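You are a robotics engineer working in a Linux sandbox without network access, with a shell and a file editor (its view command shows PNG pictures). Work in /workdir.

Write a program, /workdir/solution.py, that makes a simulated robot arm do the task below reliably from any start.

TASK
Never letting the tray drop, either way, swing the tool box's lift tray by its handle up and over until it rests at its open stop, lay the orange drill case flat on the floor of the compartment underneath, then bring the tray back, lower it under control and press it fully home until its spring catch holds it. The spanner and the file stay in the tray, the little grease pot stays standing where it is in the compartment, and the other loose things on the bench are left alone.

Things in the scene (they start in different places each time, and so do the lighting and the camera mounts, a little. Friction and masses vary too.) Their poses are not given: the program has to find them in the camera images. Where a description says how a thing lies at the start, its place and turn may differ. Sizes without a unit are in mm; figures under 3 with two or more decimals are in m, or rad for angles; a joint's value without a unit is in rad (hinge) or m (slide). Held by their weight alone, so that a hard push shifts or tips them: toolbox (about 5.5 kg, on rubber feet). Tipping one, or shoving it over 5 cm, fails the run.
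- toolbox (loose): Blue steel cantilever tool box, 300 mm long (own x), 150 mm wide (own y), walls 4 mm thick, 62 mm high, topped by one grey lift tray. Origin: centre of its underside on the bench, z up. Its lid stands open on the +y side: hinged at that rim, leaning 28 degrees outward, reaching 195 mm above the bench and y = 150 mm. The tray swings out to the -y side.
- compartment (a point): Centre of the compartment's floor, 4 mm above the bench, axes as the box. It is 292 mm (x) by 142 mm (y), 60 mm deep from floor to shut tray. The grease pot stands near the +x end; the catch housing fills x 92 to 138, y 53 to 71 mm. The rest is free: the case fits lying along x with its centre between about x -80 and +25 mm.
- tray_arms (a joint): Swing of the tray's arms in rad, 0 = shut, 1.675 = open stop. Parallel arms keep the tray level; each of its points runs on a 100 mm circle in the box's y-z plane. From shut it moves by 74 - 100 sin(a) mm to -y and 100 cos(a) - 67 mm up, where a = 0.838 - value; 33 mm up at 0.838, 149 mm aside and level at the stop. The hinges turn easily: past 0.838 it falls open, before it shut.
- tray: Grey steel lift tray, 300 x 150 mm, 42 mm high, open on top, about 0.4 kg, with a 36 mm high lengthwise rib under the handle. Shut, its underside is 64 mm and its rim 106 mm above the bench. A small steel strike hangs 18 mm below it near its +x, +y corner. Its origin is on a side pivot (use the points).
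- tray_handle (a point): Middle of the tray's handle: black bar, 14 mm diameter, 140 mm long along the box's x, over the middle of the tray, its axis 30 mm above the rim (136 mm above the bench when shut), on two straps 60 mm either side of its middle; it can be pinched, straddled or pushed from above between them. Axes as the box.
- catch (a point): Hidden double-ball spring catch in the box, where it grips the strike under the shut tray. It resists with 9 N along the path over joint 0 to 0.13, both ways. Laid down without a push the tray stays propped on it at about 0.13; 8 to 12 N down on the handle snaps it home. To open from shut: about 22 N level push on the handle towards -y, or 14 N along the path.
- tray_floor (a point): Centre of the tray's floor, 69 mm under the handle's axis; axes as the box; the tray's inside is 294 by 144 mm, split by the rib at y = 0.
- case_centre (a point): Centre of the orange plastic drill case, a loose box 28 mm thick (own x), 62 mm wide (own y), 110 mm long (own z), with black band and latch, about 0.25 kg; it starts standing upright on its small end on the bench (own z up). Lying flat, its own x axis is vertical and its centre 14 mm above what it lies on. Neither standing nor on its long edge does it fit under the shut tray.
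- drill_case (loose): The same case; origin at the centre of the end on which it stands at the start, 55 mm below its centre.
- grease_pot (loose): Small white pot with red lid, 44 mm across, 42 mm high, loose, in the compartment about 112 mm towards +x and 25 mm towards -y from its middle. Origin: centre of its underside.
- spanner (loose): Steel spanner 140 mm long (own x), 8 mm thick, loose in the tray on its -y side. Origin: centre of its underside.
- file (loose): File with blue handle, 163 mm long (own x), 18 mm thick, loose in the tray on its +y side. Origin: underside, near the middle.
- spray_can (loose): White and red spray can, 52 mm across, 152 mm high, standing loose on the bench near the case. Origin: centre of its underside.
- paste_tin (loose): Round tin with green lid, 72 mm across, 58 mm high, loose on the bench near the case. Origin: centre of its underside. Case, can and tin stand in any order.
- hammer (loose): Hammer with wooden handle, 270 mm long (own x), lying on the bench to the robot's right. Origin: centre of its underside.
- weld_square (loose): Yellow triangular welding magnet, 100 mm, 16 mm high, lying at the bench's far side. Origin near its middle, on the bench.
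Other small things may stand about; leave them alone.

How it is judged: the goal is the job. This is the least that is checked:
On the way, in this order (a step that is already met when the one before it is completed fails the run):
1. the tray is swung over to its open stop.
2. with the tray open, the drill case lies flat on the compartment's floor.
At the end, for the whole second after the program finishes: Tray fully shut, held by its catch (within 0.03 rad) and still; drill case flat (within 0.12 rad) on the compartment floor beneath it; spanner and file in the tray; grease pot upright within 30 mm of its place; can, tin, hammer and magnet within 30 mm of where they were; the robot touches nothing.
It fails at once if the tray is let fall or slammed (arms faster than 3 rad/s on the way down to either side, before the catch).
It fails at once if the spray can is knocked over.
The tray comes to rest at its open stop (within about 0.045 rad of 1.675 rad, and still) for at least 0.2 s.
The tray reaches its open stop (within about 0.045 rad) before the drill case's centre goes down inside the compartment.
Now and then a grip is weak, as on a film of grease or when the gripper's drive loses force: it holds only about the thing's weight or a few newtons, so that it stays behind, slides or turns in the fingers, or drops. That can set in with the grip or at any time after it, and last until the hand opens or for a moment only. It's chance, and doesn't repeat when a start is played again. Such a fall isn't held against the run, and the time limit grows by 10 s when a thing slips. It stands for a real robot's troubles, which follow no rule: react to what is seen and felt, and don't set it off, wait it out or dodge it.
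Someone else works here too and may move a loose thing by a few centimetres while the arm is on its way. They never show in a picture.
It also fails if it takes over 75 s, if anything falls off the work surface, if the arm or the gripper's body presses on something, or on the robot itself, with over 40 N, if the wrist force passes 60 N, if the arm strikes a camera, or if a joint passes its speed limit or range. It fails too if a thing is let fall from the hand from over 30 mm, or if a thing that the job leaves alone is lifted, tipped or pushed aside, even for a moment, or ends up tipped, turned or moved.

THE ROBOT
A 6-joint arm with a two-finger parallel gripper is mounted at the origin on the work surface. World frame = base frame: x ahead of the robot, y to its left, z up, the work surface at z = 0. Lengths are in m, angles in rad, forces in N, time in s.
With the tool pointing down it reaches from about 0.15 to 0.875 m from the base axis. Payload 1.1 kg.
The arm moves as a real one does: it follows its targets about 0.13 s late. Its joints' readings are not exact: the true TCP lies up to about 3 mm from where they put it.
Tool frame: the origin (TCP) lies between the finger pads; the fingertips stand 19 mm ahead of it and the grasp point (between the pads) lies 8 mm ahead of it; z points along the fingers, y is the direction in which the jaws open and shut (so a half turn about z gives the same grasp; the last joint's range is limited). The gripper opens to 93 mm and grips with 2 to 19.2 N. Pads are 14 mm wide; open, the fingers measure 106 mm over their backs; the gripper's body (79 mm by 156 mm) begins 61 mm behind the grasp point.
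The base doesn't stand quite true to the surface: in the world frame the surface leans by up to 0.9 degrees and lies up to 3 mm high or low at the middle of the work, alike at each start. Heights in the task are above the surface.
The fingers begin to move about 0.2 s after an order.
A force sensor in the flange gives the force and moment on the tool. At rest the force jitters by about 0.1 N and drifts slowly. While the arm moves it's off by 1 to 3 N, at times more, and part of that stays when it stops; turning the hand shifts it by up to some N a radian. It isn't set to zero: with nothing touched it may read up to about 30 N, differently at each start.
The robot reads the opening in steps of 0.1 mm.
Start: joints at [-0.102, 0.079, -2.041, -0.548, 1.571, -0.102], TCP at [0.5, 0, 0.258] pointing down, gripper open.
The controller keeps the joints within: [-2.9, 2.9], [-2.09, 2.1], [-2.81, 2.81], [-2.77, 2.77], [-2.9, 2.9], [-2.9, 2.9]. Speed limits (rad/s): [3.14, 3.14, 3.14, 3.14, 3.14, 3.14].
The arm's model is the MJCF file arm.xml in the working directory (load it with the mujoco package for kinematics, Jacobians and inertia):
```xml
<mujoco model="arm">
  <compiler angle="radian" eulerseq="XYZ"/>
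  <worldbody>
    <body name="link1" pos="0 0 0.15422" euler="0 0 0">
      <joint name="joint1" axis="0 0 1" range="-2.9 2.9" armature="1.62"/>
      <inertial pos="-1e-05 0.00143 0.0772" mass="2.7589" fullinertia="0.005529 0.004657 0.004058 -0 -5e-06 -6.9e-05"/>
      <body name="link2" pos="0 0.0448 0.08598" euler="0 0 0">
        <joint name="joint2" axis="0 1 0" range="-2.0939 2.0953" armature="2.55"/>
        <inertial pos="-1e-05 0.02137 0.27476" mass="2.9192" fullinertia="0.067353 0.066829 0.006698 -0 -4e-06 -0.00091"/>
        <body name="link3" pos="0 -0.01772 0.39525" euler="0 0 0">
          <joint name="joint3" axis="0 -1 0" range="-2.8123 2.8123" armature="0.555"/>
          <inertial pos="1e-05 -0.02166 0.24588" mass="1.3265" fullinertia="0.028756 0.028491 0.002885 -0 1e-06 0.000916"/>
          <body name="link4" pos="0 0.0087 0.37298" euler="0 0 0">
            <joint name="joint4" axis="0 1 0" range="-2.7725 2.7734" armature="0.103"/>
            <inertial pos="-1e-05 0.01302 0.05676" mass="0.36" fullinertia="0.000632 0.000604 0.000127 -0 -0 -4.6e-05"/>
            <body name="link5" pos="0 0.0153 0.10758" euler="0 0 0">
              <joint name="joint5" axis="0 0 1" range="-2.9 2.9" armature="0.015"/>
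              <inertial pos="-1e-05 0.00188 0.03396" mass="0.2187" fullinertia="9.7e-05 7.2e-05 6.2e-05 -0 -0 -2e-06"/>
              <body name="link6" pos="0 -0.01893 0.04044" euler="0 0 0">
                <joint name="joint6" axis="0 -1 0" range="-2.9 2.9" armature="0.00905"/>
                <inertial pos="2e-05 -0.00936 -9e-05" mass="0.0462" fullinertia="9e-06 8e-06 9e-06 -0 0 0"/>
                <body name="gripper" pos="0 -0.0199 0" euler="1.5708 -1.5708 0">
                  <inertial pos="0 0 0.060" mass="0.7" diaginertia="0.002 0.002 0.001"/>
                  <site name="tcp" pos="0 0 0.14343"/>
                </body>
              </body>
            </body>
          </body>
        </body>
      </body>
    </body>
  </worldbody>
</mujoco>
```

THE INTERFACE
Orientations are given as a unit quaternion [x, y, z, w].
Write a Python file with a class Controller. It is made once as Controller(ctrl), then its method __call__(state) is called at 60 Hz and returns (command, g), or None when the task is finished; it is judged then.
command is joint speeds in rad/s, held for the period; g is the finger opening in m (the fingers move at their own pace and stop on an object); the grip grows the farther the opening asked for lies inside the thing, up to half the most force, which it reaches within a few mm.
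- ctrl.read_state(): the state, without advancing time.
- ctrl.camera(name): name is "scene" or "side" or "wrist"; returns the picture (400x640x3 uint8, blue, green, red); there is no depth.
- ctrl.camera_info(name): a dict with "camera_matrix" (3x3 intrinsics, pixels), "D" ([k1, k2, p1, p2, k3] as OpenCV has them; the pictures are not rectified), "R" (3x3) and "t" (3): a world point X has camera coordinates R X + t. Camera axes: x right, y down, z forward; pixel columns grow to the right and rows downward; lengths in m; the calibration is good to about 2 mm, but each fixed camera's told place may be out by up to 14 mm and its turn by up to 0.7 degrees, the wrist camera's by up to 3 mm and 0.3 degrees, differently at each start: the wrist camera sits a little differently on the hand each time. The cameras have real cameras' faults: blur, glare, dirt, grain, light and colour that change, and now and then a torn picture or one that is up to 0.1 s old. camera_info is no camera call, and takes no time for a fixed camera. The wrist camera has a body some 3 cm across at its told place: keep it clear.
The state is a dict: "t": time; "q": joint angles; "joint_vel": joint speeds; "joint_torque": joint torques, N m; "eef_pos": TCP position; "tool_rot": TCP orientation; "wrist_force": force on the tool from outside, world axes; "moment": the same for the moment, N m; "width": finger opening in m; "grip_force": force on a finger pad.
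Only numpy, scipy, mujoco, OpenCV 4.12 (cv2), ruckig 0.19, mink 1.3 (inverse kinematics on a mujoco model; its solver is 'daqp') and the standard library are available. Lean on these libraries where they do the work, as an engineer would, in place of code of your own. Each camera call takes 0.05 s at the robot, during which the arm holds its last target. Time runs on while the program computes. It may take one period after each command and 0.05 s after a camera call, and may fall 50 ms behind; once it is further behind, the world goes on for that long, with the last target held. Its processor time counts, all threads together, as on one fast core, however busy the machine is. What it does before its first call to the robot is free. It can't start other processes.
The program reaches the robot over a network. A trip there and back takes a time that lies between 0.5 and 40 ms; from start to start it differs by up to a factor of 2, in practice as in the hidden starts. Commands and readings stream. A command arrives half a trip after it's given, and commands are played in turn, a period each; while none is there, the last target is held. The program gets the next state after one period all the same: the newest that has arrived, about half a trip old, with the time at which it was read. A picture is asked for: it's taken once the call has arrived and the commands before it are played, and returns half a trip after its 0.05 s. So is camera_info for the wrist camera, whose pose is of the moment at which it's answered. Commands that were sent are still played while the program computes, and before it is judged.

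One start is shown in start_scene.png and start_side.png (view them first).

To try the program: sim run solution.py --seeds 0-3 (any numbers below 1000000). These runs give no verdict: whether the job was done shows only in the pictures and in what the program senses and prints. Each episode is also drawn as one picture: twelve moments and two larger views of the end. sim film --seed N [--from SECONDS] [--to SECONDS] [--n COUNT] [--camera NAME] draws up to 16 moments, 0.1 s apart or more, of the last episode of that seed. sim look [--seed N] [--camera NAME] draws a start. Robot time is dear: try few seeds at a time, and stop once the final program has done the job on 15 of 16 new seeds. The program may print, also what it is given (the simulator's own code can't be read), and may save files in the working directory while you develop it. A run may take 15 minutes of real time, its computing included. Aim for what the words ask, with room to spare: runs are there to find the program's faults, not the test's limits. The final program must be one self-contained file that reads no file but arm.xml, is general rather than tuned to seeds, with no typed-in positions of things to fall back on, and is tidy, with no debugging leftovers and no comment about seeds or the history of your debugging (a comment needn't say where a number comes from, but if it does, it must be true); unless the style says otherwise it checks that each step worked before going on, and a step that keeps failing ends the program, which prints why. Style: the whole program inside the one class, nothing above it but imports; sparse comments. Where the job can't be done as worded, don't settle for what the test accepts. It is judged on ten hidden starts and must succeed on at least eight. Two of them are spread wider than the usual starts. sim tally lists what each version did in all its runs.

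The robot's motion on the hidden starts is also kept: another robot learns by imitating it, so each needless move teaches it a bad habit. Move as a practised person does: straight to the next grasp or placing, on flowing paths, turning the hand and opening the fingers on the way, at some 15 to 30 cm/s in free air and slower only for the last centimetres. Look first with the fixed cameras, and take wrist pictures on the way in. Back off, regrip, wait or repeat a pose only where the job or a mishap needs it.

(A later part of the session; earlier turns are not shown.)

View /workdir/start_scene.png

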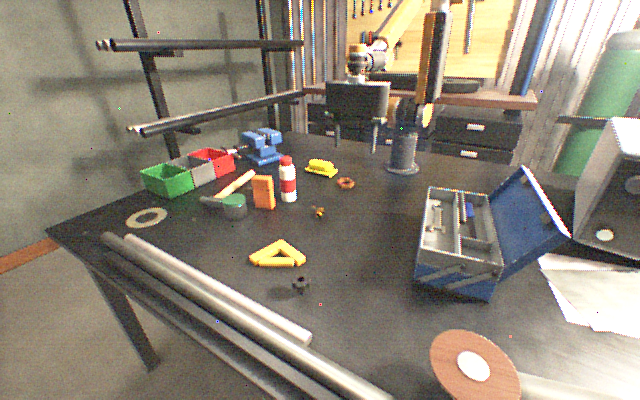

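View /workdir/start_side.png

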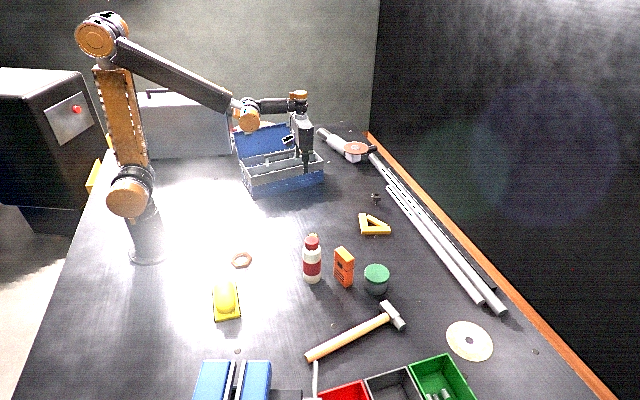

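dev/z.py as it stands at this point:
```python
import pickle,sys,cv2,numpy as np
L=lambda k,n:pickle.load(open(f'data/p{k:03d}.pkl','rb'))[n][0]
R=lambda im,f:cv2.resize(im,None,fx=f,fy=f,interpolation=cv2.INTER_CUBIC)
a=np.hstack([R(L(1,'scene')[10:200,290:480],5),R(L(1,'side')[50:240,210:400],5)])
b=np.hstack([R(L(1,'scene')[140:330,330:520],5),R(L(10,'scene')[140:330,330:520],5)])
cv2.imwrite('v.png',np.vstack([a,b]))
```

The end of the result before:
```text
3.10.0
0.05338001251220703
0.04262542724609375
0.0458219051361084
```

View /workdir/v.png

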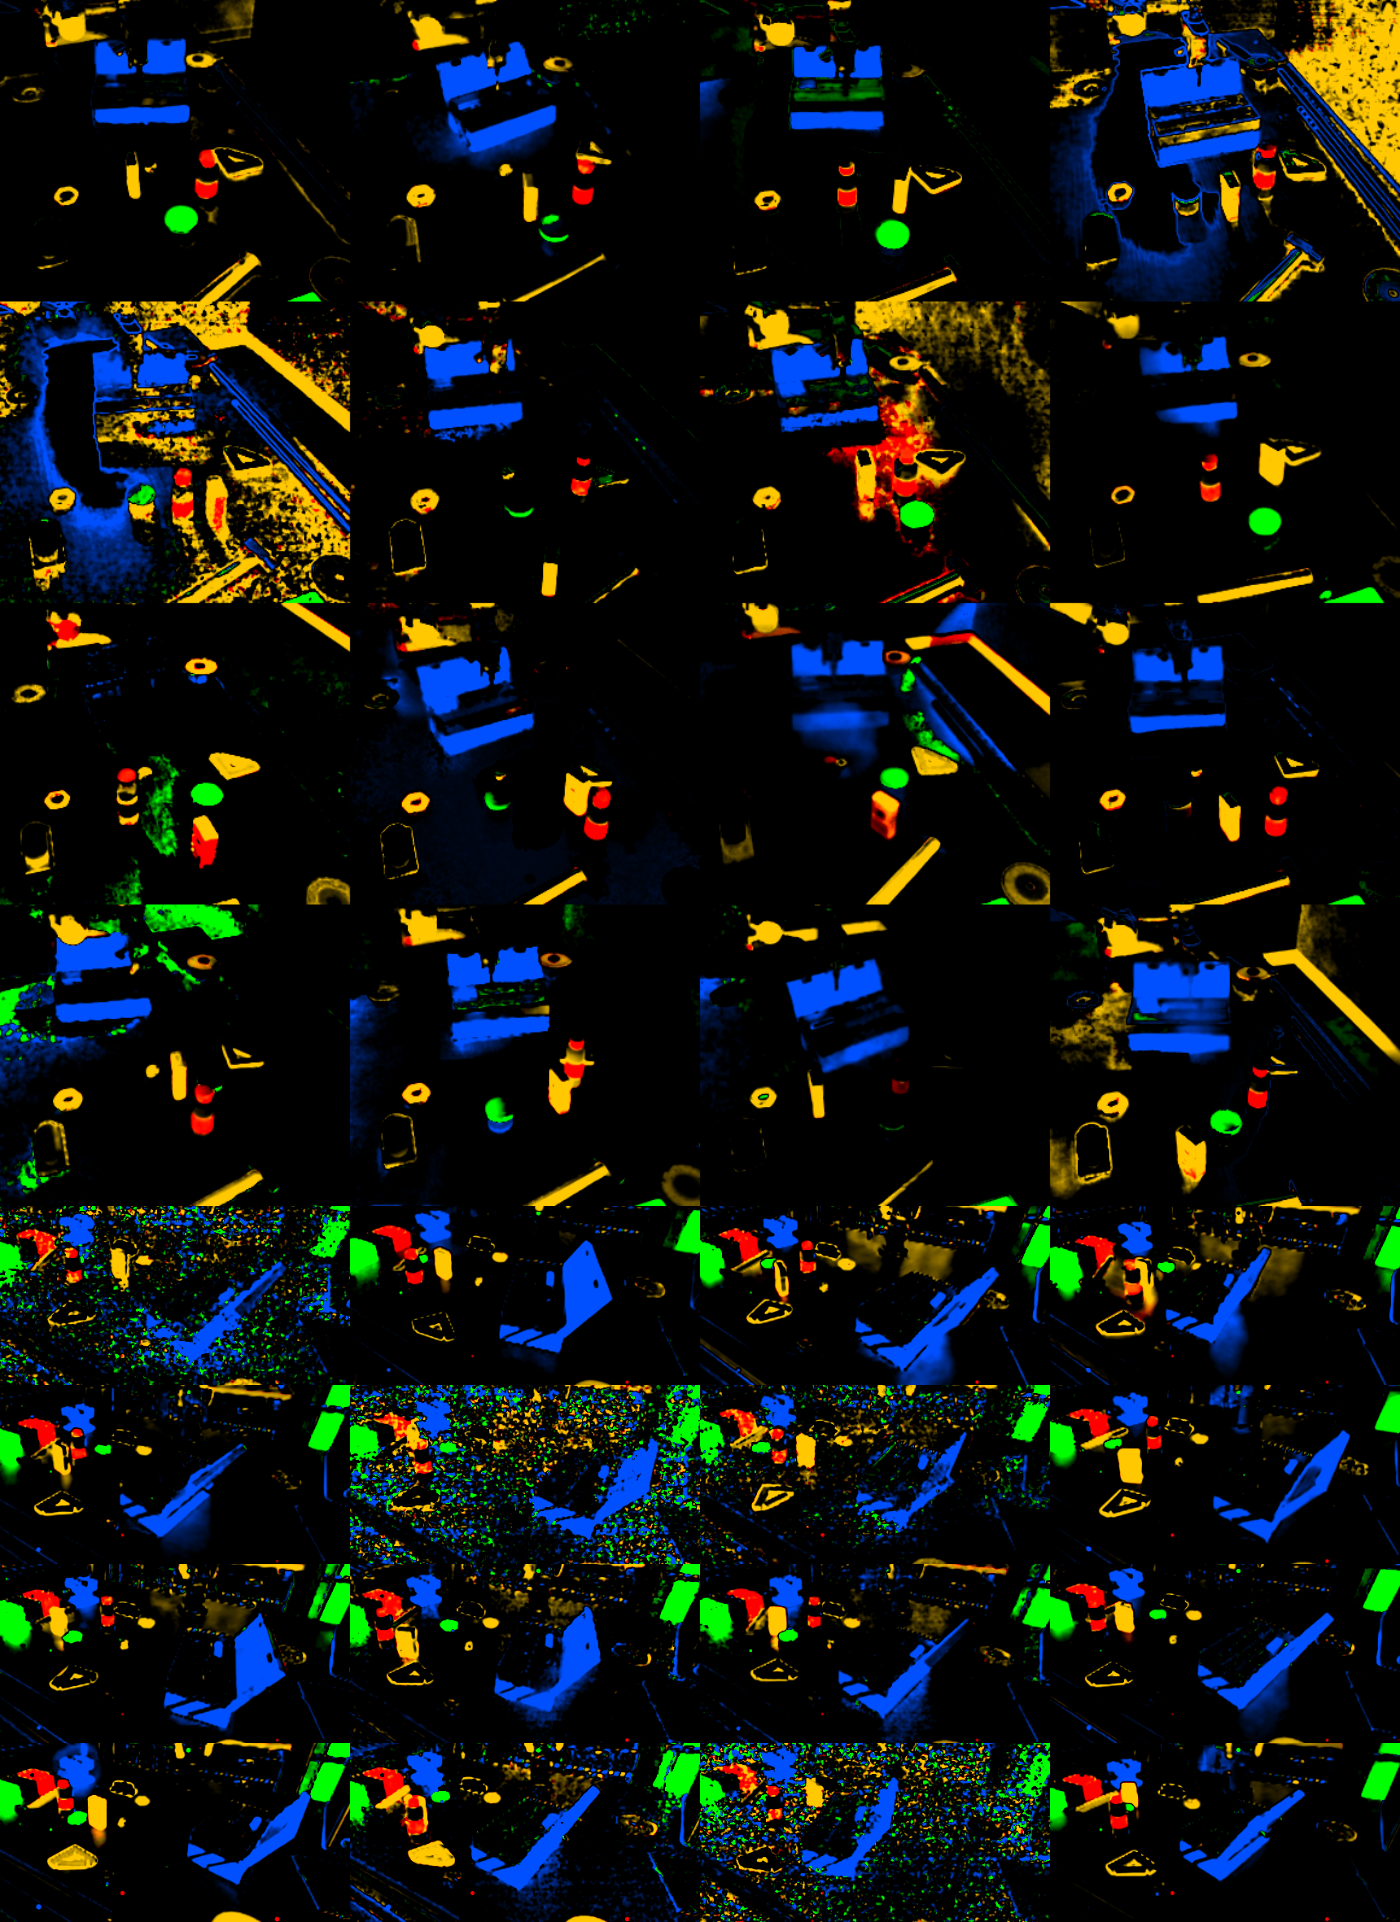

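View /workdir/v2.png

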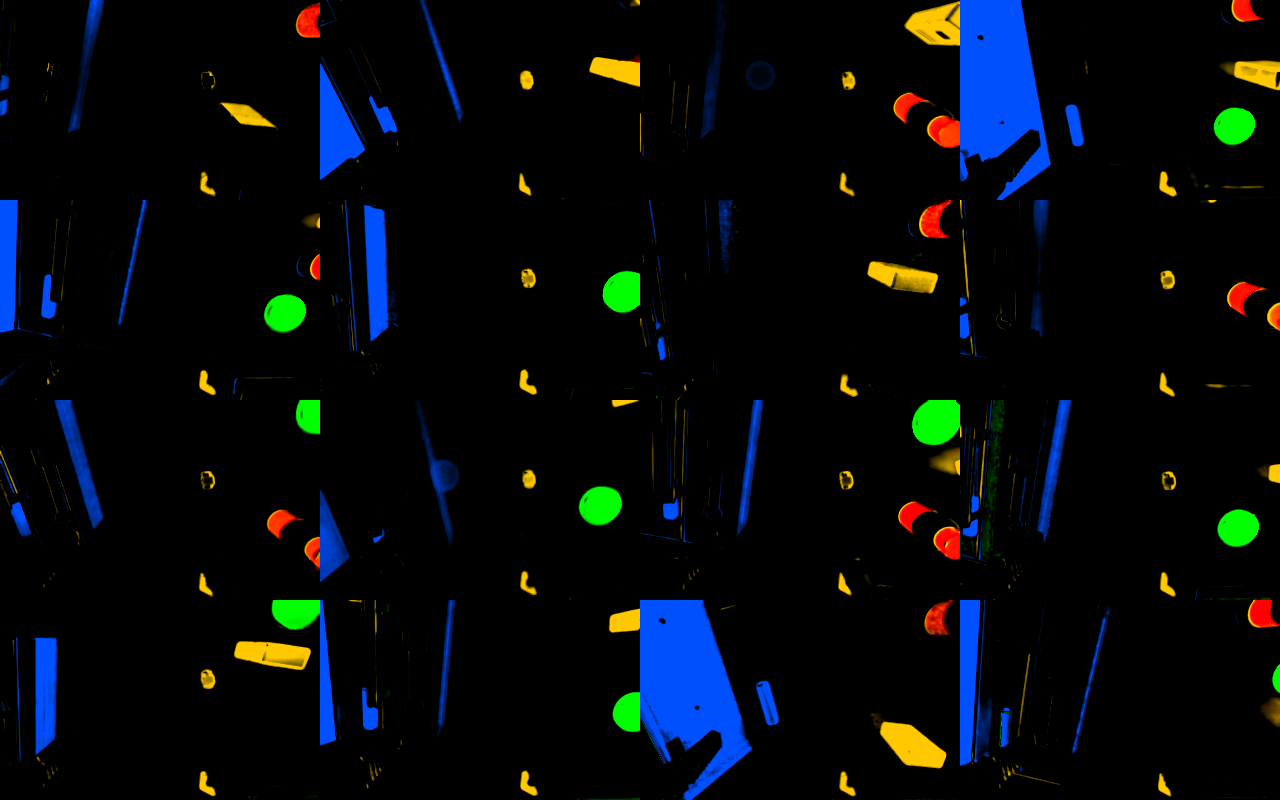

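```bash
cd /workdir; cat > dev/p_head.py <<'E'
import itertools
from collections import deque
from types import SimpleNamespace

import cv2
import mujoco
import numpy as np
from scipy.spatial.transform import Rotation


class Controller:
    DT = 1 / 60
    OPEN_STOP = 1.675
    CASE = np.array([.014, .031, .055])
    DOWN = np.diag([1., -1., -1.])
    UP = np.array([0., 0., 1.])
    # Hue, half width of the hue band (degrees) and least chroma.
    COLOURS = {'blue': (218, 30, .17), 'orange': (24, 19, .22), 'red': (356, 13, .2), 'green': (145, 35, .1)}

    def __init__(self, ctrl):
        cv2.setNumThreads(1)
        self.ctrl = ctrl
        self.rng = np.random.default_rng(0)
        self.build_model()
        self.shapes = {'shut': self.box_shape(0), 'open': self.box_shape(self.OPEN_STOP),
                       'case': self.shape([((0, 0, 0), self.CASE, 'orange')], .008),
                       'can': self.upright_shape([(.026, .032, .086, 'red'), (.018, .128, .152, 'red')], .026, .11),
                       'tin': self.upright_shape([(.036, .05, .058, 'green')], .036, .058)}
        self.poses = {}
        self.lenses = {}
        self.tray = 0.

    # ---- geometry

    @staticmethod
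    def pose(p=(0, 0, 0), R=None):
        T = np.eye(4)
        T[:3, 3] = p
        if R is not None:
            T[:3, :3] = R
        return T

    @staticmethod
    def turn(vector):
        return cv2.Rodrigues(np.asarray(vector, float))[0]

    @staticmethod
    def rotvec(R):
        quat, vector = np.zeros(4), np.zeros(3)
        mujoco.mju_mat2Quat(quat, R.ravel())
        mujoco.mju_quat2Vel(vector, quat, 1)
        return vector

    def swing(self, value):
        a, a0 = self.OPEN_STOP / 2 - value, self.OPEN_STOP / 2
        return .1 * np.array([0, np.sin(a0) - np.sin(a), np.cos(a) - np.cos(a0)]) * [1, -1, 1]

    def lid_pose(self):
        return self.pose((0, .079, .062), self.turn([-np.radians(28), 0, 0]))

    def build_model(self):
        spec = mujoco.MjSpec.from_file('arm.xml')
        self.model = spec.compile()

E
cat > dev/p_vision.py <<'E'
    # ---- vision: shapes are samples on faces and edges, scored against colour and edge maps

    def shape(self, cuboids, step, lines=(), frame=None):
        faces, edges = [], []
        eye = np.eye(3)

        def spaced(half, pitch):
            n = max(1, round(2 * half / pitch))
            return ((np.arange(n) + .5) * 2 / n - 1) * half, 2 * half / n

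        for centre, half, colour in cuboids:
            for i, j, k in ((0, 1, 2), (1, 2, 0), (2, 0, 1)):
                (us, du), (vs, dv) = spaced(half[j], step * 1.6), spaced(half[k], step * 1.6)
                for s, u, v in itertools.product((-1, 1), us, vs) if colour else ():
                    faces.append([centre + s * half[i] * eye[i] + u * eye[j] + v * eye[k], s * eye[i] * du * dv])
                ws, dw = spaced(half[i], step)
                for s, t, w in itertools.product((-1, 1), (-1, 1), ws):
                    point = centre + w * eye[i] + s * half[j] * eye[j] + t * half[k] * eye[k]
                    edges.append([point, eye[i] * dw, s * eye[j], t * eye[k]])
        for centre, axis, half in lines:
            ws, dw = spaced(half, step)
            edges += [[centre + w * eye[axis], eye[axis] * dw, eye[2], eye[2]] for w in ws]
        faces, edges = np.reshape(faces, (-1, 2, 3)), np.array(edges)
        for samples in (faces, edges) if frame is not None else ():
            samples[:] = samples @ frame[:3, :3].T
            samples[:, 0] += frame[:3, 3]
        return SimpleNamespace(faces=faces, edges=edges, colour=cuboids[0][2])

    def box_shape(self, value):
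        shift = self.swing(value)
        lines = [(shift + (0, s * y, z), 0, half) for s in (-1, 1)
                 for y, z, half in ((.072, .106, .147), (.0015, .103, .147), (.007, .136, .07))]
        lines += [(shift + (s * x, 0, z), 1, half) for s in (-1, 1) for x, z, half in ((.147, .106, .072), (.07, .14, .007))]
        box = self.shape([((0, 0, .031), (.15, .075, .031), 'blue'), (shift + (0, 0, .085), (.15, .075, .021), None)], .016, lines)
        lid = self.shape([((0, -.008, .075), (.15, .008, .075), 'blue')], .016, frame=self.lid_pose())
        faces, edges = np.vstack([box.faces, lid.faces]), np.vstack([box.edges, lid.edges])
        point, normal = faces[:, 0], faces[:, 1]
        hidden = (normal[:, 2] < 0) & (point[:, 2] < .01) | (normal[:, 2] > 0) & (abs(point[:, 2] - .085) < .025)
        return SimpleNamespace(faces=faces[~hidden], edges=edges, colour='blue')

    def upright_shape(self, bands, radius, height):
        faces, edges = [], []
        for angle in np.arange(12) * np.pi / 6:
            out = np.array([np.cos(angle), np.sin(angle), 0])
            along = np.cross(self.UP, out) * np.pi / 6
            for r, low, high, colour in bands:
                for z in low + (high - low) * np.array([1, 3, 5]) / 6:
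                    faces.append([r * out + z * self.UP, out * r * np.pi / 6 * (high - low) / 3])
                edges.append([r * out + low * self.UP, r * along, out, out])
                edges.append([r * out + high * self.UP, r * along, out, self.UP if high >= height else out])
            faces += [[k * r * out + high * self.UP, self.UP * np.pi * r * r / 24] for k in (.5, .87)]
        return SimpleNamespace(faces=np.array(faces), edges=np.array(edges), colour=colour)

    def develop(self, name, image, camera):
        lens = self.lenses[name]
        image = cv2.remap(image, *lens.maps, cv2.INTER_LINEAR, borderMode=cv2.BORDER_REPLICATE).astype(np.float32)
        soft = cv2.GaussianBlur(image, (0, 0), 1.3 if name == 'scene' else .9)
        grain = float(np.median(abs(image[::5, ::5] - soft[::5, ::5])))
        yield
        gx, gy = (cv2.Sobel(soft, -1, *order, scale=1 / 8) for order in ((1, 0), (0, 1)))
        xx, yy, xy = (cv2.transform(a * b, np.ones((1, 3))) for a, b in ((gx, gx), (gy, gy), (gx, gy)))
        energy = xx + yy
        energy += 12 * float(np.median(energy[::5, ::5])) + 8
        edges = cv2.merge([(xx - yy) / energy, 2 * xy / energy])
        yield
        blue, green, red = cv2.split(soft)
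        value = cv2.max(cv2.max(blue, green), red)
        value += .15 * float(np.median(value[::5, ::5])) + 4 + 8 * grain
        opponent = []
        for channel in (red - (green + blue) / 2, (green - blue) * .866):
            coarse = np.clip(channel[4::8, 4::8] + 128.5, 103, 153).astype(np.uint8)
            cast = cv2.medianBlur(coarse, 61 if name == 'wrist' else 11).astype(np.float32) - 128
            opponent.append((channel - cv2.resize(cast, channel.shape[::-1])) / value)
        chroma, hue = cv2.cartToPolar(*opponent, angleInDegrees=True)
        yield
        return SimpleNamespace(name=name, camera=camera, K=lens.K, edges={0: edges}, colours={},
                               chroma=chroma, hue=(hue / 2).astype(np.uint8), seen=np.ones_like(hue))

    def colour_map(self, view, colour):
        if colour not in view.colours:
            hue, band, least = self.COLOURS[colour]
            off = (np.arange(256) * 2 + 1 - hue + 180) % 360 - 180
            table = np.clip((band - abs(off)) / 8 + .5, 0, 1)
            if colour == 'orange':
                table[(off > 0) & (off < 38) & (table < .45)] = .45
            match = cv2.LUT(view.hue, table.astype(np.float32)) * np.clip(view.chroma / least - .5, 0, 1)
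            view.colours[colour] = cv2.blur((match - .4) * view.seen, (3, 3))
        return view.colours[colour]

    def edge_map(self, view, blur):
        level = int(np.clip(np.log2(max(blur, 1)), 0, 3)) + 1
        if level not in view.edges:
            size = (2 ** level + 1,) * 2
            edges = view.edges[0] * cv2.merge([view.seen] * 2)
            view.edges[level] = cv2.blur(cv2.blur(edges, size), size) if level > 1 else cv2.blur(edges, size)
        return view.edges[level]

    def score(self, shape, view, poses, blur):
        local = np.linalg.inv(view.camera) @ poses
        eye = -np.einsum('hji,hj->hi', local[:, :3, :3], local[:, :3, 3]).astype(np.float32)
        P = (view.K @ local[:, :3]).astype(np.float32)

        def image(vectors, is_point):
            out = (P[:, :, :3].reshape(-1, 3) @ vectors.T).reshape(len(P), 3, -1)
            if not is_point:
                return out
            out += P[:, :, 3:]
            depth = np.maximum(out[:, 2], .02)
            return out[:, 0] / depth, out[:, 1] / depth

        def facing(points, normals):
            return eye @ normals.T - (points * normals).sum(1)

        points, normals = shape.faces.astype(np.float32).transpose(1, 0, 2)
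        distance = np.linalg.norm(eye, axis=1)
        area = np.maximum(facing(points, normals), 0)
        match = cv2.remap(self.colour_map(view, shape.colour), *image(points, True), cv2.INTER_LINEAR)
        total = (area * match).sum(1) / distance / .015
        if blur is not None:
            points, tangents, left, right = shape.edges.astype(np.float32).transpose(1, 0, 2)
            (u, v), d = image(points, True), image(tangents, False)
            du, dv = d[:, 0] - u * d[:, 2], d[:, 1] - v * d[:, 2]
            found = cv2.remap(self.edge_map(view, blur * view.K[0, 0] / distance[0]), u, v, cv2.INTER_LINEAR)
            aligned = (found[..., 0] * (dv * dv - du * du) - found[..., 1] * 2 * du * dv) / (du * du + dv * dv + 1e-9)
            visible = np.maximum(facing(points, left), facing(points, right)) > 0
            total += (aligned * visible) @ np.linalg.norm(tangents, axis=1)
        return total

    def fit(self, name, views, guess, span, rounds=7, count=200, first=None):
        """Best pose within guess +- span (shift, then turn, in world axes), and its score."""
        shape, span = self.shapes[name], np.array(span, float)
        batch = max(20, 90000 // (len(shape.faces) + 2 * len(shape.edges)))
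        offsets = self.rng.uniform(-1, 1, (first or count, 6)) * span
        offsets[0] = 0
        size = np.linalg.norm(shape.edges[:, 0].std(0))
        metres = np.array([1, 1, 1, size, size, size])
        free = span > 0
        start = np.prod(2 * (span * metres)[free]) ** (1 / free.sum()) / len(offsets) ** (1 / free.sum())
        for reach in np.geomspace(max(start, .002), .0005, rounds):
            poses = np.tile(guess, (len(offsets), 1, 1))
            poses[:, :3, 3] += offsets[:, :3]
            poses[:, :3, :3] = Rotation.from_rotvec(offsets[:, 3:]).as_matrix() @ guess[:3, :3]
            scores = np.zeros(len(poses))
            for view, i in itertools.product(views, range(0, len(poses), batch)):
                scores[i:i + batch] += self.score(shape, view, poses[i:i + batch], .6 * reach)
                yield
            order = np.argsort(-scores)[:count // 12]
            parents = offsets[order][self.rng.integers(len(order), size=(3, count))]
            mixed = parents[0] + .6 * (parents[1] - parents[2]) * self.rng.random((count, 1))
            offsets = np.vstack([offsets[order], mixed + .5 * reach / metres * self.rng.normal(size=(count, 6))])[:count]
            offsets = np.clip(offsets, -span, span)
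        return poses[order[0]], scores[order[0]]

    def add_lens(self, name, info):
        K = info['camera_matrix']
        self.lenses[name] = SimpleNamespace(K=K, maps=cv2.initUndistortRectifyMap(K, info['D'], None, K, (640, 400), cv2.CV_16SC2),
                                            mount=np.linalg.inv(self.pose(info['t'], info['R'])))

E
cat > dev/tv.py <<'E'
import pickle,sys,time
exec(open('dev/p_head.py').read()+open('dev/p_vision.py').read())
def run(g):
    try:
        while True: next(g)
    except StopIteration as e: return e.value
def draw(im,c,v,name,T,col,f=1):
    sh=c.shapes[name]; L=np.linalg.inv(v.camera)@T; eye=np.linalg.inv(L)[:3,3]
    for p,t,a,b in sh.edges:
        if max((eye-p)@a,(eye-p)@b)>0:
            x=v.K@(L[:3,:3]@p+L[:3,3])
            if x[2]>.02: cv2.circle(im,tuple(((x[:2]/x[2]+.5)*f).astype(int)),1,col,-1)
fmt=lambda T:f'({T[0,3]*1e3:4.0f} {T[1,3]*1e3:4.0f} {T[2,3]*1e3:2.0f} {np.degrees(np.arctan2(T[1,0],T[0,0])):5.1f})'
if __name__=='__main__':
  ims={n:[] for n in ('scene','side','wrist')}
  for k in range(16):
    c=Controller(None); d=pickle.load(open(f'data/p{k:03d}.pkl','rb')); V={}
    t0=time.time()
    for n in ims:
        c.add_lens(n,d[n][1]); V[n]=run(c.develop(n,d[n][0],c.lenses[n].mount))
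    t1=time.time()
    F=[V['scene'],V['side']]
    B,s=run(c.fit('shut',F,c.pose((.52,.22,0)),(.2,.22,0,0,0,.8),first=1200,count=120))
    t2=time.time()
    W,sw=run(c.fit('shut',[V['wrist']],B,(.025,.025,.005,0,0,.06)))
    t3=time.time()
    o=f'{k:2d} box {fmt(B)} {s:.2f} w {fmt(W)} {sw:.2f}'
    r={}
    for n,z,ys in (('can',0,0),('tin',0,0),('case',.055,1.57)):
        r[n],s=run(c.fit(n,F,c.pose((.52,-.2,z)),(.25,.27,0,0,0,ys),first=3000,count=150)); o+=f' {n} {fmt(r[n])} {s:.2f}'
    print(o, np.round(np.diff([t0,t1,t2,t3,time.time()]),2))
    for n,sl,f in (('side',np.s_[180:680,380:960],2),('scene',np.s_[240:680,340:1200],2),('wrist',np.s_[:,:],1)):
        im=cv2.resize(cv2.remap(d[n][0],*c.lenses[n].maps,1),None,fx=f,fy=f)
        draw(im,c,V[n],'shut',W if n=='wrist' else B,(0,0,255),f)
        for a in r: draw(im,c,V[n],a,r[a],(255,0,255),f)
        ims[n].append(im[sl])
  for j,n in enumerate(ims):
    a=np.vstack([np.hstack(ims[n][i:i+4]) for i in range(0,16,4)]); cv2.imwrite(f'v{j}.png',a)
E
OMP_NUM_THREADS=1 OPENBLAS_NUM_THREADS=1 python dev/tv.py
```

View /workdir/v1.png

View /workdir/v2.png

```text
 0 box ( 553  181  0 -16.6) 5.54 w ( 563  187 -2 -16.1) 0.97 can ( 595 -273  0   0.0) 0.47 tin ( 500 -354  0   0.0) 0.39 case ( 430 -171 55  -6.3) 0.90 [0.1  0.12 0.05 0.13]
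 1 box ( 570  128  0  16.0) 5.89 w ( 555  134 -5  16.1) 1.86 can ( 654 -296  0   0.0) 0.39 tin ( 545 -383  0   0.0) 0.20 case ( 523 -272 55 -11.5) 0.88 [0.08 0.12 0.05 0.11]
 2 box ( 545  220  0 -13.7) 7.16 w ( 538  214 -5 -13.7) 0.87 can ( 471 -201  0   0.0) 0.48 tin ( 540 -359  0   0.0) 0.40 case ( 608 -220 55 -23.7) 0.74 [0.06 0.1  0.05 0.11]
 3 box ( 537   33  0   2.6) 6.31 w ( 531   30 -4   3.3) 2.16 can ( 635 -222  0   0.0) 0.53 tin ( 434 -219  0   0.0) 0.32 case ( 527 -267 55  -0.5) 0.68 [0.06 0.11 0.05 0.11]
 4 box ( 556   96  0 -13.2) 5.16 w ( 568  104 -4 -13.7) 2.06 can ( 522 -315  0   0.0) 0.24 tin ( 437 -248  0   0.0) 0.24 case ( 597 -341 55 -10.8) 0.65 [0.07 0.11 0.05 0.12]
 5 box ( 479  249  0  -7.0) 4.87 w ( 491  252 -5  -6.8) 1.15 can ( 651 -260  0   0.0) 0.24 tin ( 481 -287  0   0.0) 0.19 case ( 493 -470 55 -28.0) 0.49 [0.07 0.11 0.05 0.13]
 6 box ( 508  187  0  -4.3) 5.45 w ( 504  191 -4  -3.7) 1.15 can ( 603 -244  0   0.0) 0.35 tin ( 597 -330  0   0.0) 0.45 case ( 522 -181 55  -7.9) 1.00 [0.06 0.11 0.05 0.13]
 7 box ( 532  209  0  -9.6) 5.98 w ( 534  206 -5  -8.7) 0.99 can ( 469 -230  0   0.0) 0.51 tin ( 554 -371  0   0.0) 0.49 case ( 654 -188 55  28.1) 1.22 [0.07 0.12 0.05 0.13]
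 8 box ( 576  201  0   9.4) 2.58 w ( 554  205 -5  10.3) 1.32 can ( 424 -258  0   0.0) 0.34 tin ( 622 -276  0   0.0) 0.55 case ( 556 -422 55  -1.1) 0.70 [0.06 0.12 0.05 0.12]
 9 box ( 505  144  0   9.3) 6.64 w ( 516  140 -2  10.1) 1.82 can ( 641 -381  0   0.0) 0.49 tin ( 460 -222  0   0.0) 0.26 case ( 643 -268 55  37.6) 0.96 [0.07 0.11 0.05 0.1 ]
10 box ( 562  154  0 -12.5) 5.08 w ( 567  145 -3 -11.4) 1.77 can ( 441 -212  0   0.0) 0.32 tin ( 606 -212  0   0.0) 0.54 case ( 532 -341 55  69.6) 0.87 [0.06 0.09 0.05 0.12]
11 box ( 525  179  0 -16.0) 6.02 w ( 527  184 -5 -15.4) 1.54 can ( 625 -375  0   0.0) 0.35 tin ( 421 -241  0   0.0) 0.24 case ( 521 -341 55   3.1) 1.04 [0.07 0.11 0.05 0.11]
12 box ( 431  292  0 -11.6) 4.63 w ( 448  282 -5 -10.5) 1.19 can ( 552 -339  0   0.0) 0.47 tin ( 631 -210  0   0.0) 0.24 case ( 544 -188 55 -12.9) 0.93 [0.07 0.12 0.05 0.11]
13 box ( 556  123  0  -8.8) 6.40 w ( 562  118 -2  -7.6) 2.06 can ( 670 -207  0   0.0) 0.48 tin ( 445 -288  0   0.0) 0.44 case ( 601 -275 55   7.7) 0.63 [0.06 0.1  0.05 0.12]
14 box ( 560    2  0  13.1) 4.00 w ( 570   16 -2  12.3) 1.52 can ( 602 -249  0   0.0) 0.24 tin ( 523 -396  0   0.0) 0.02 case ( 389 -217 55  -6.6) 0.70 [0.07 0.11 0.05 0.13]
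15 box ( 505  115  0 -14.6) 6.26 w ( 507  116 -1 -15.2) 2.27 can ( 619 -250  0   0.0) 0.43 tin ( 516 -313  0   0.0) 0.20 case ( 413 -378 55  28.6) 0.80 [0.06 0.11 0.05 0.12]
```

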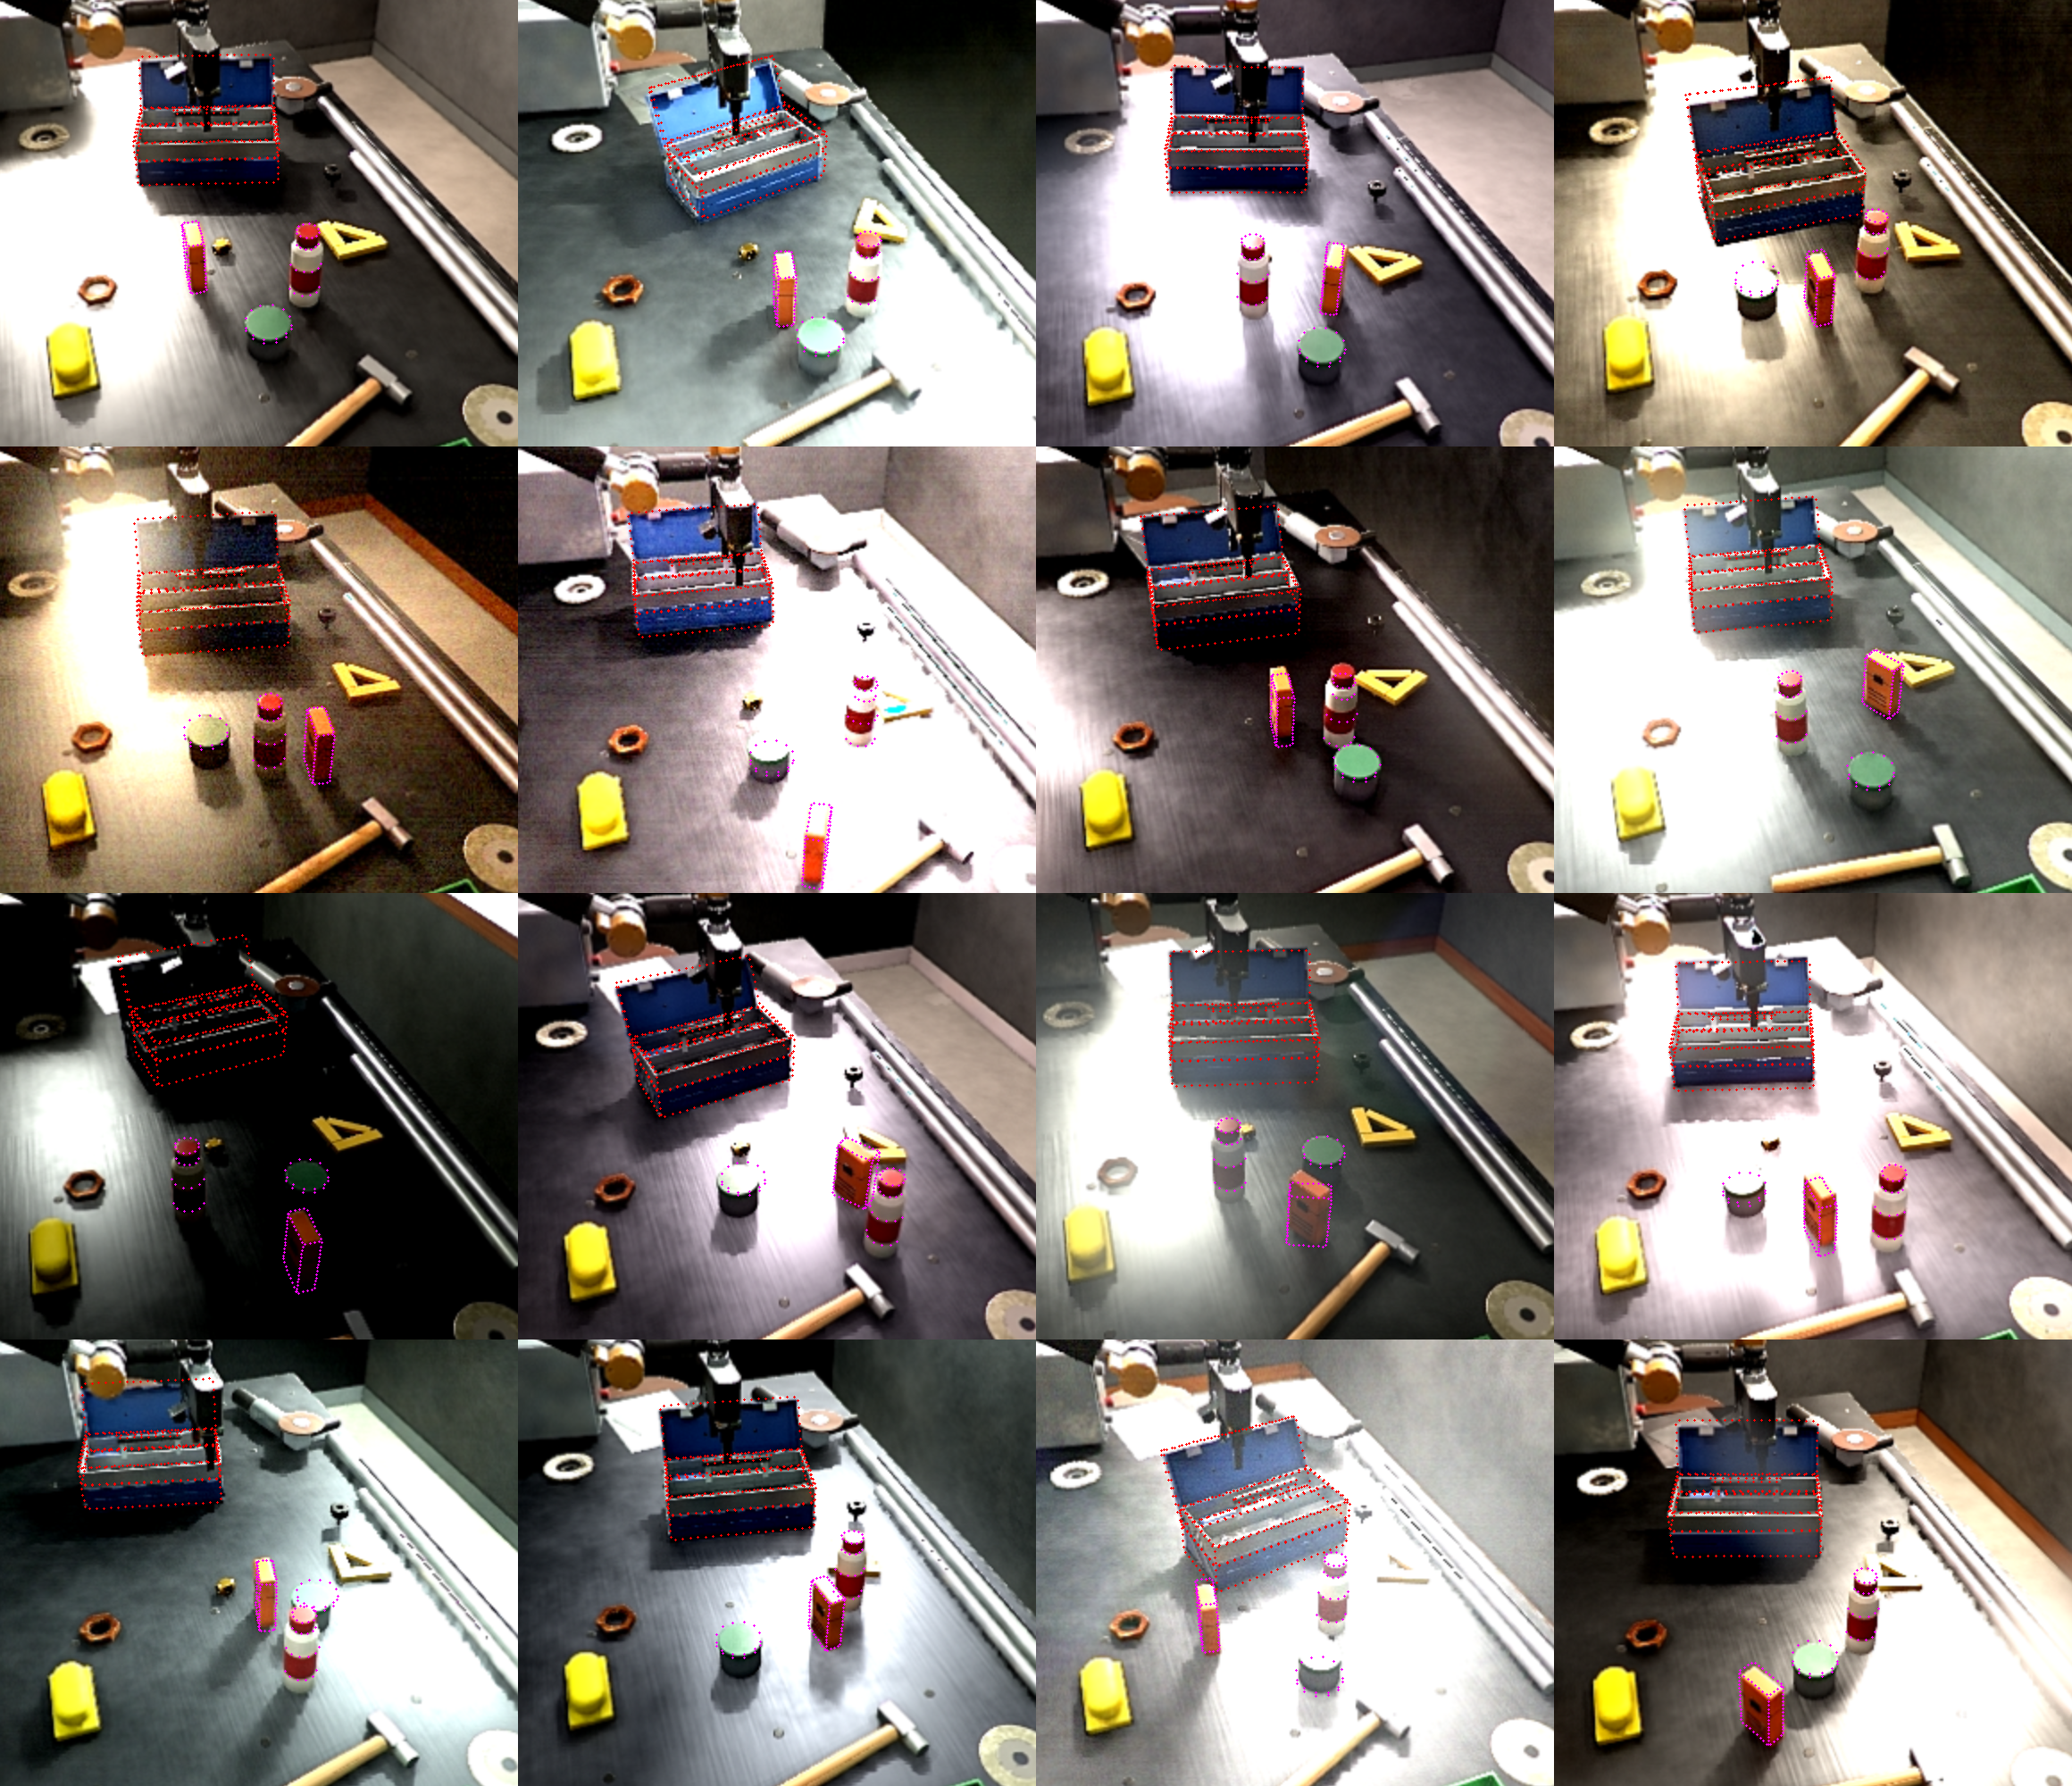

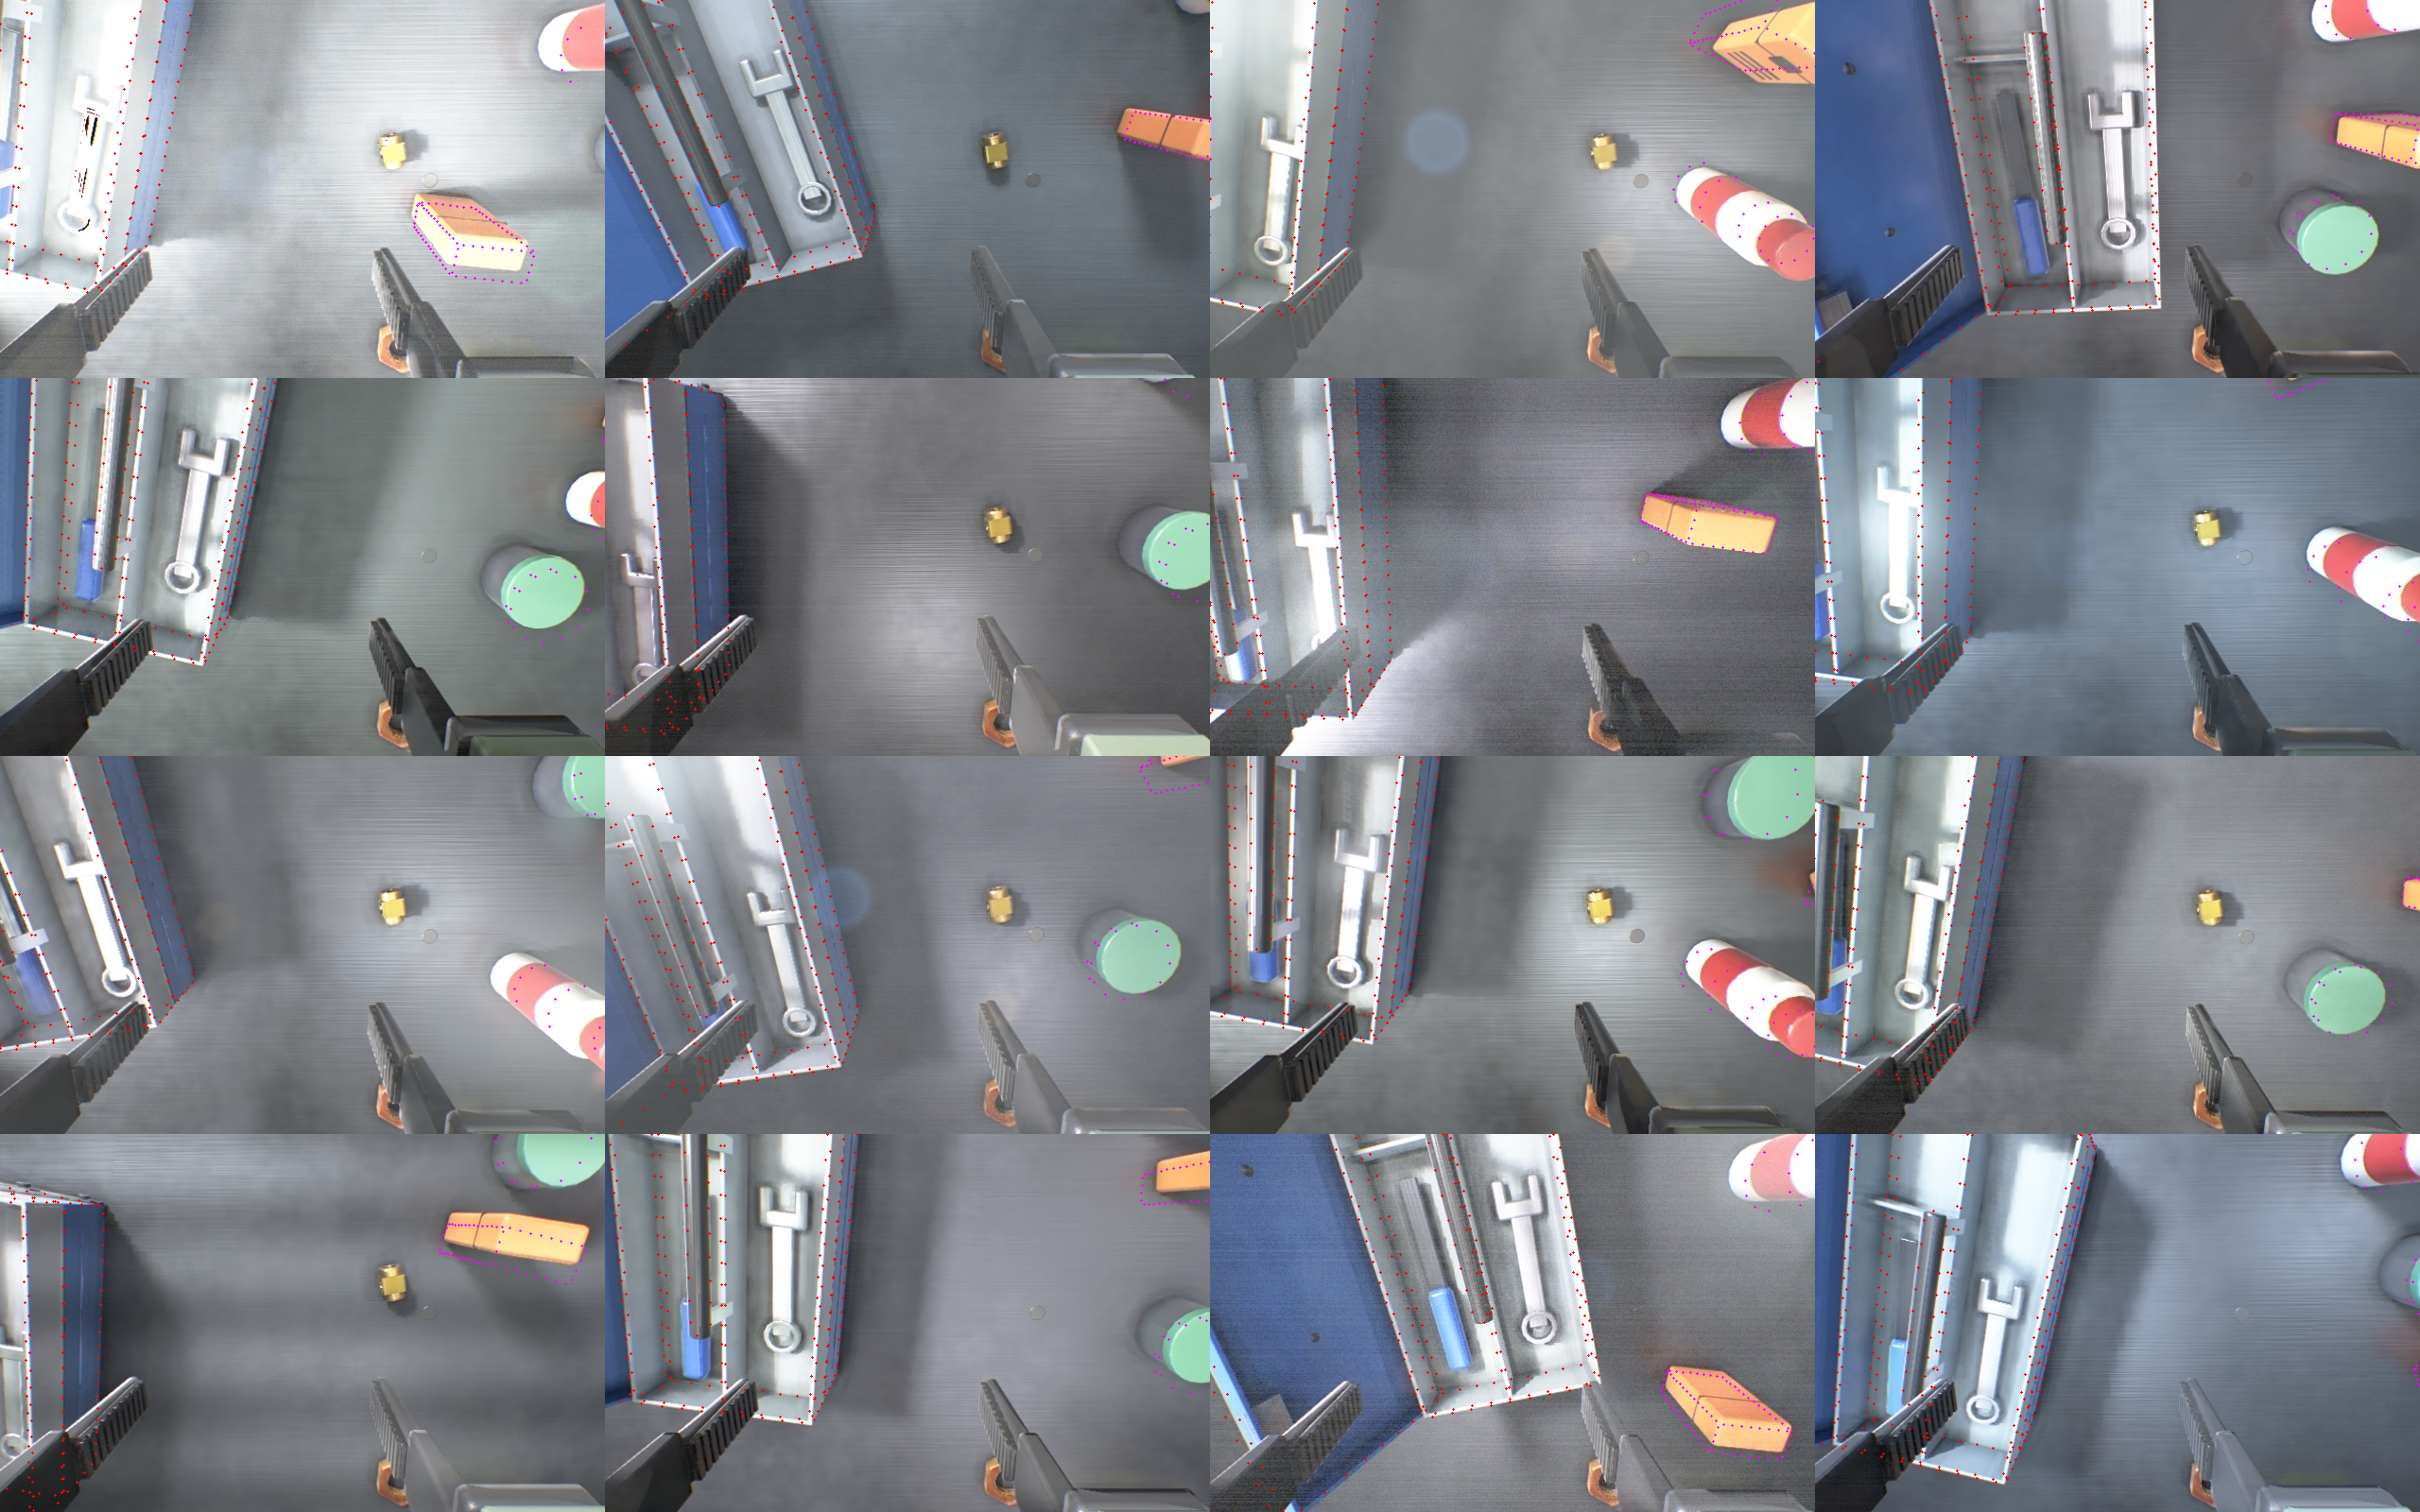

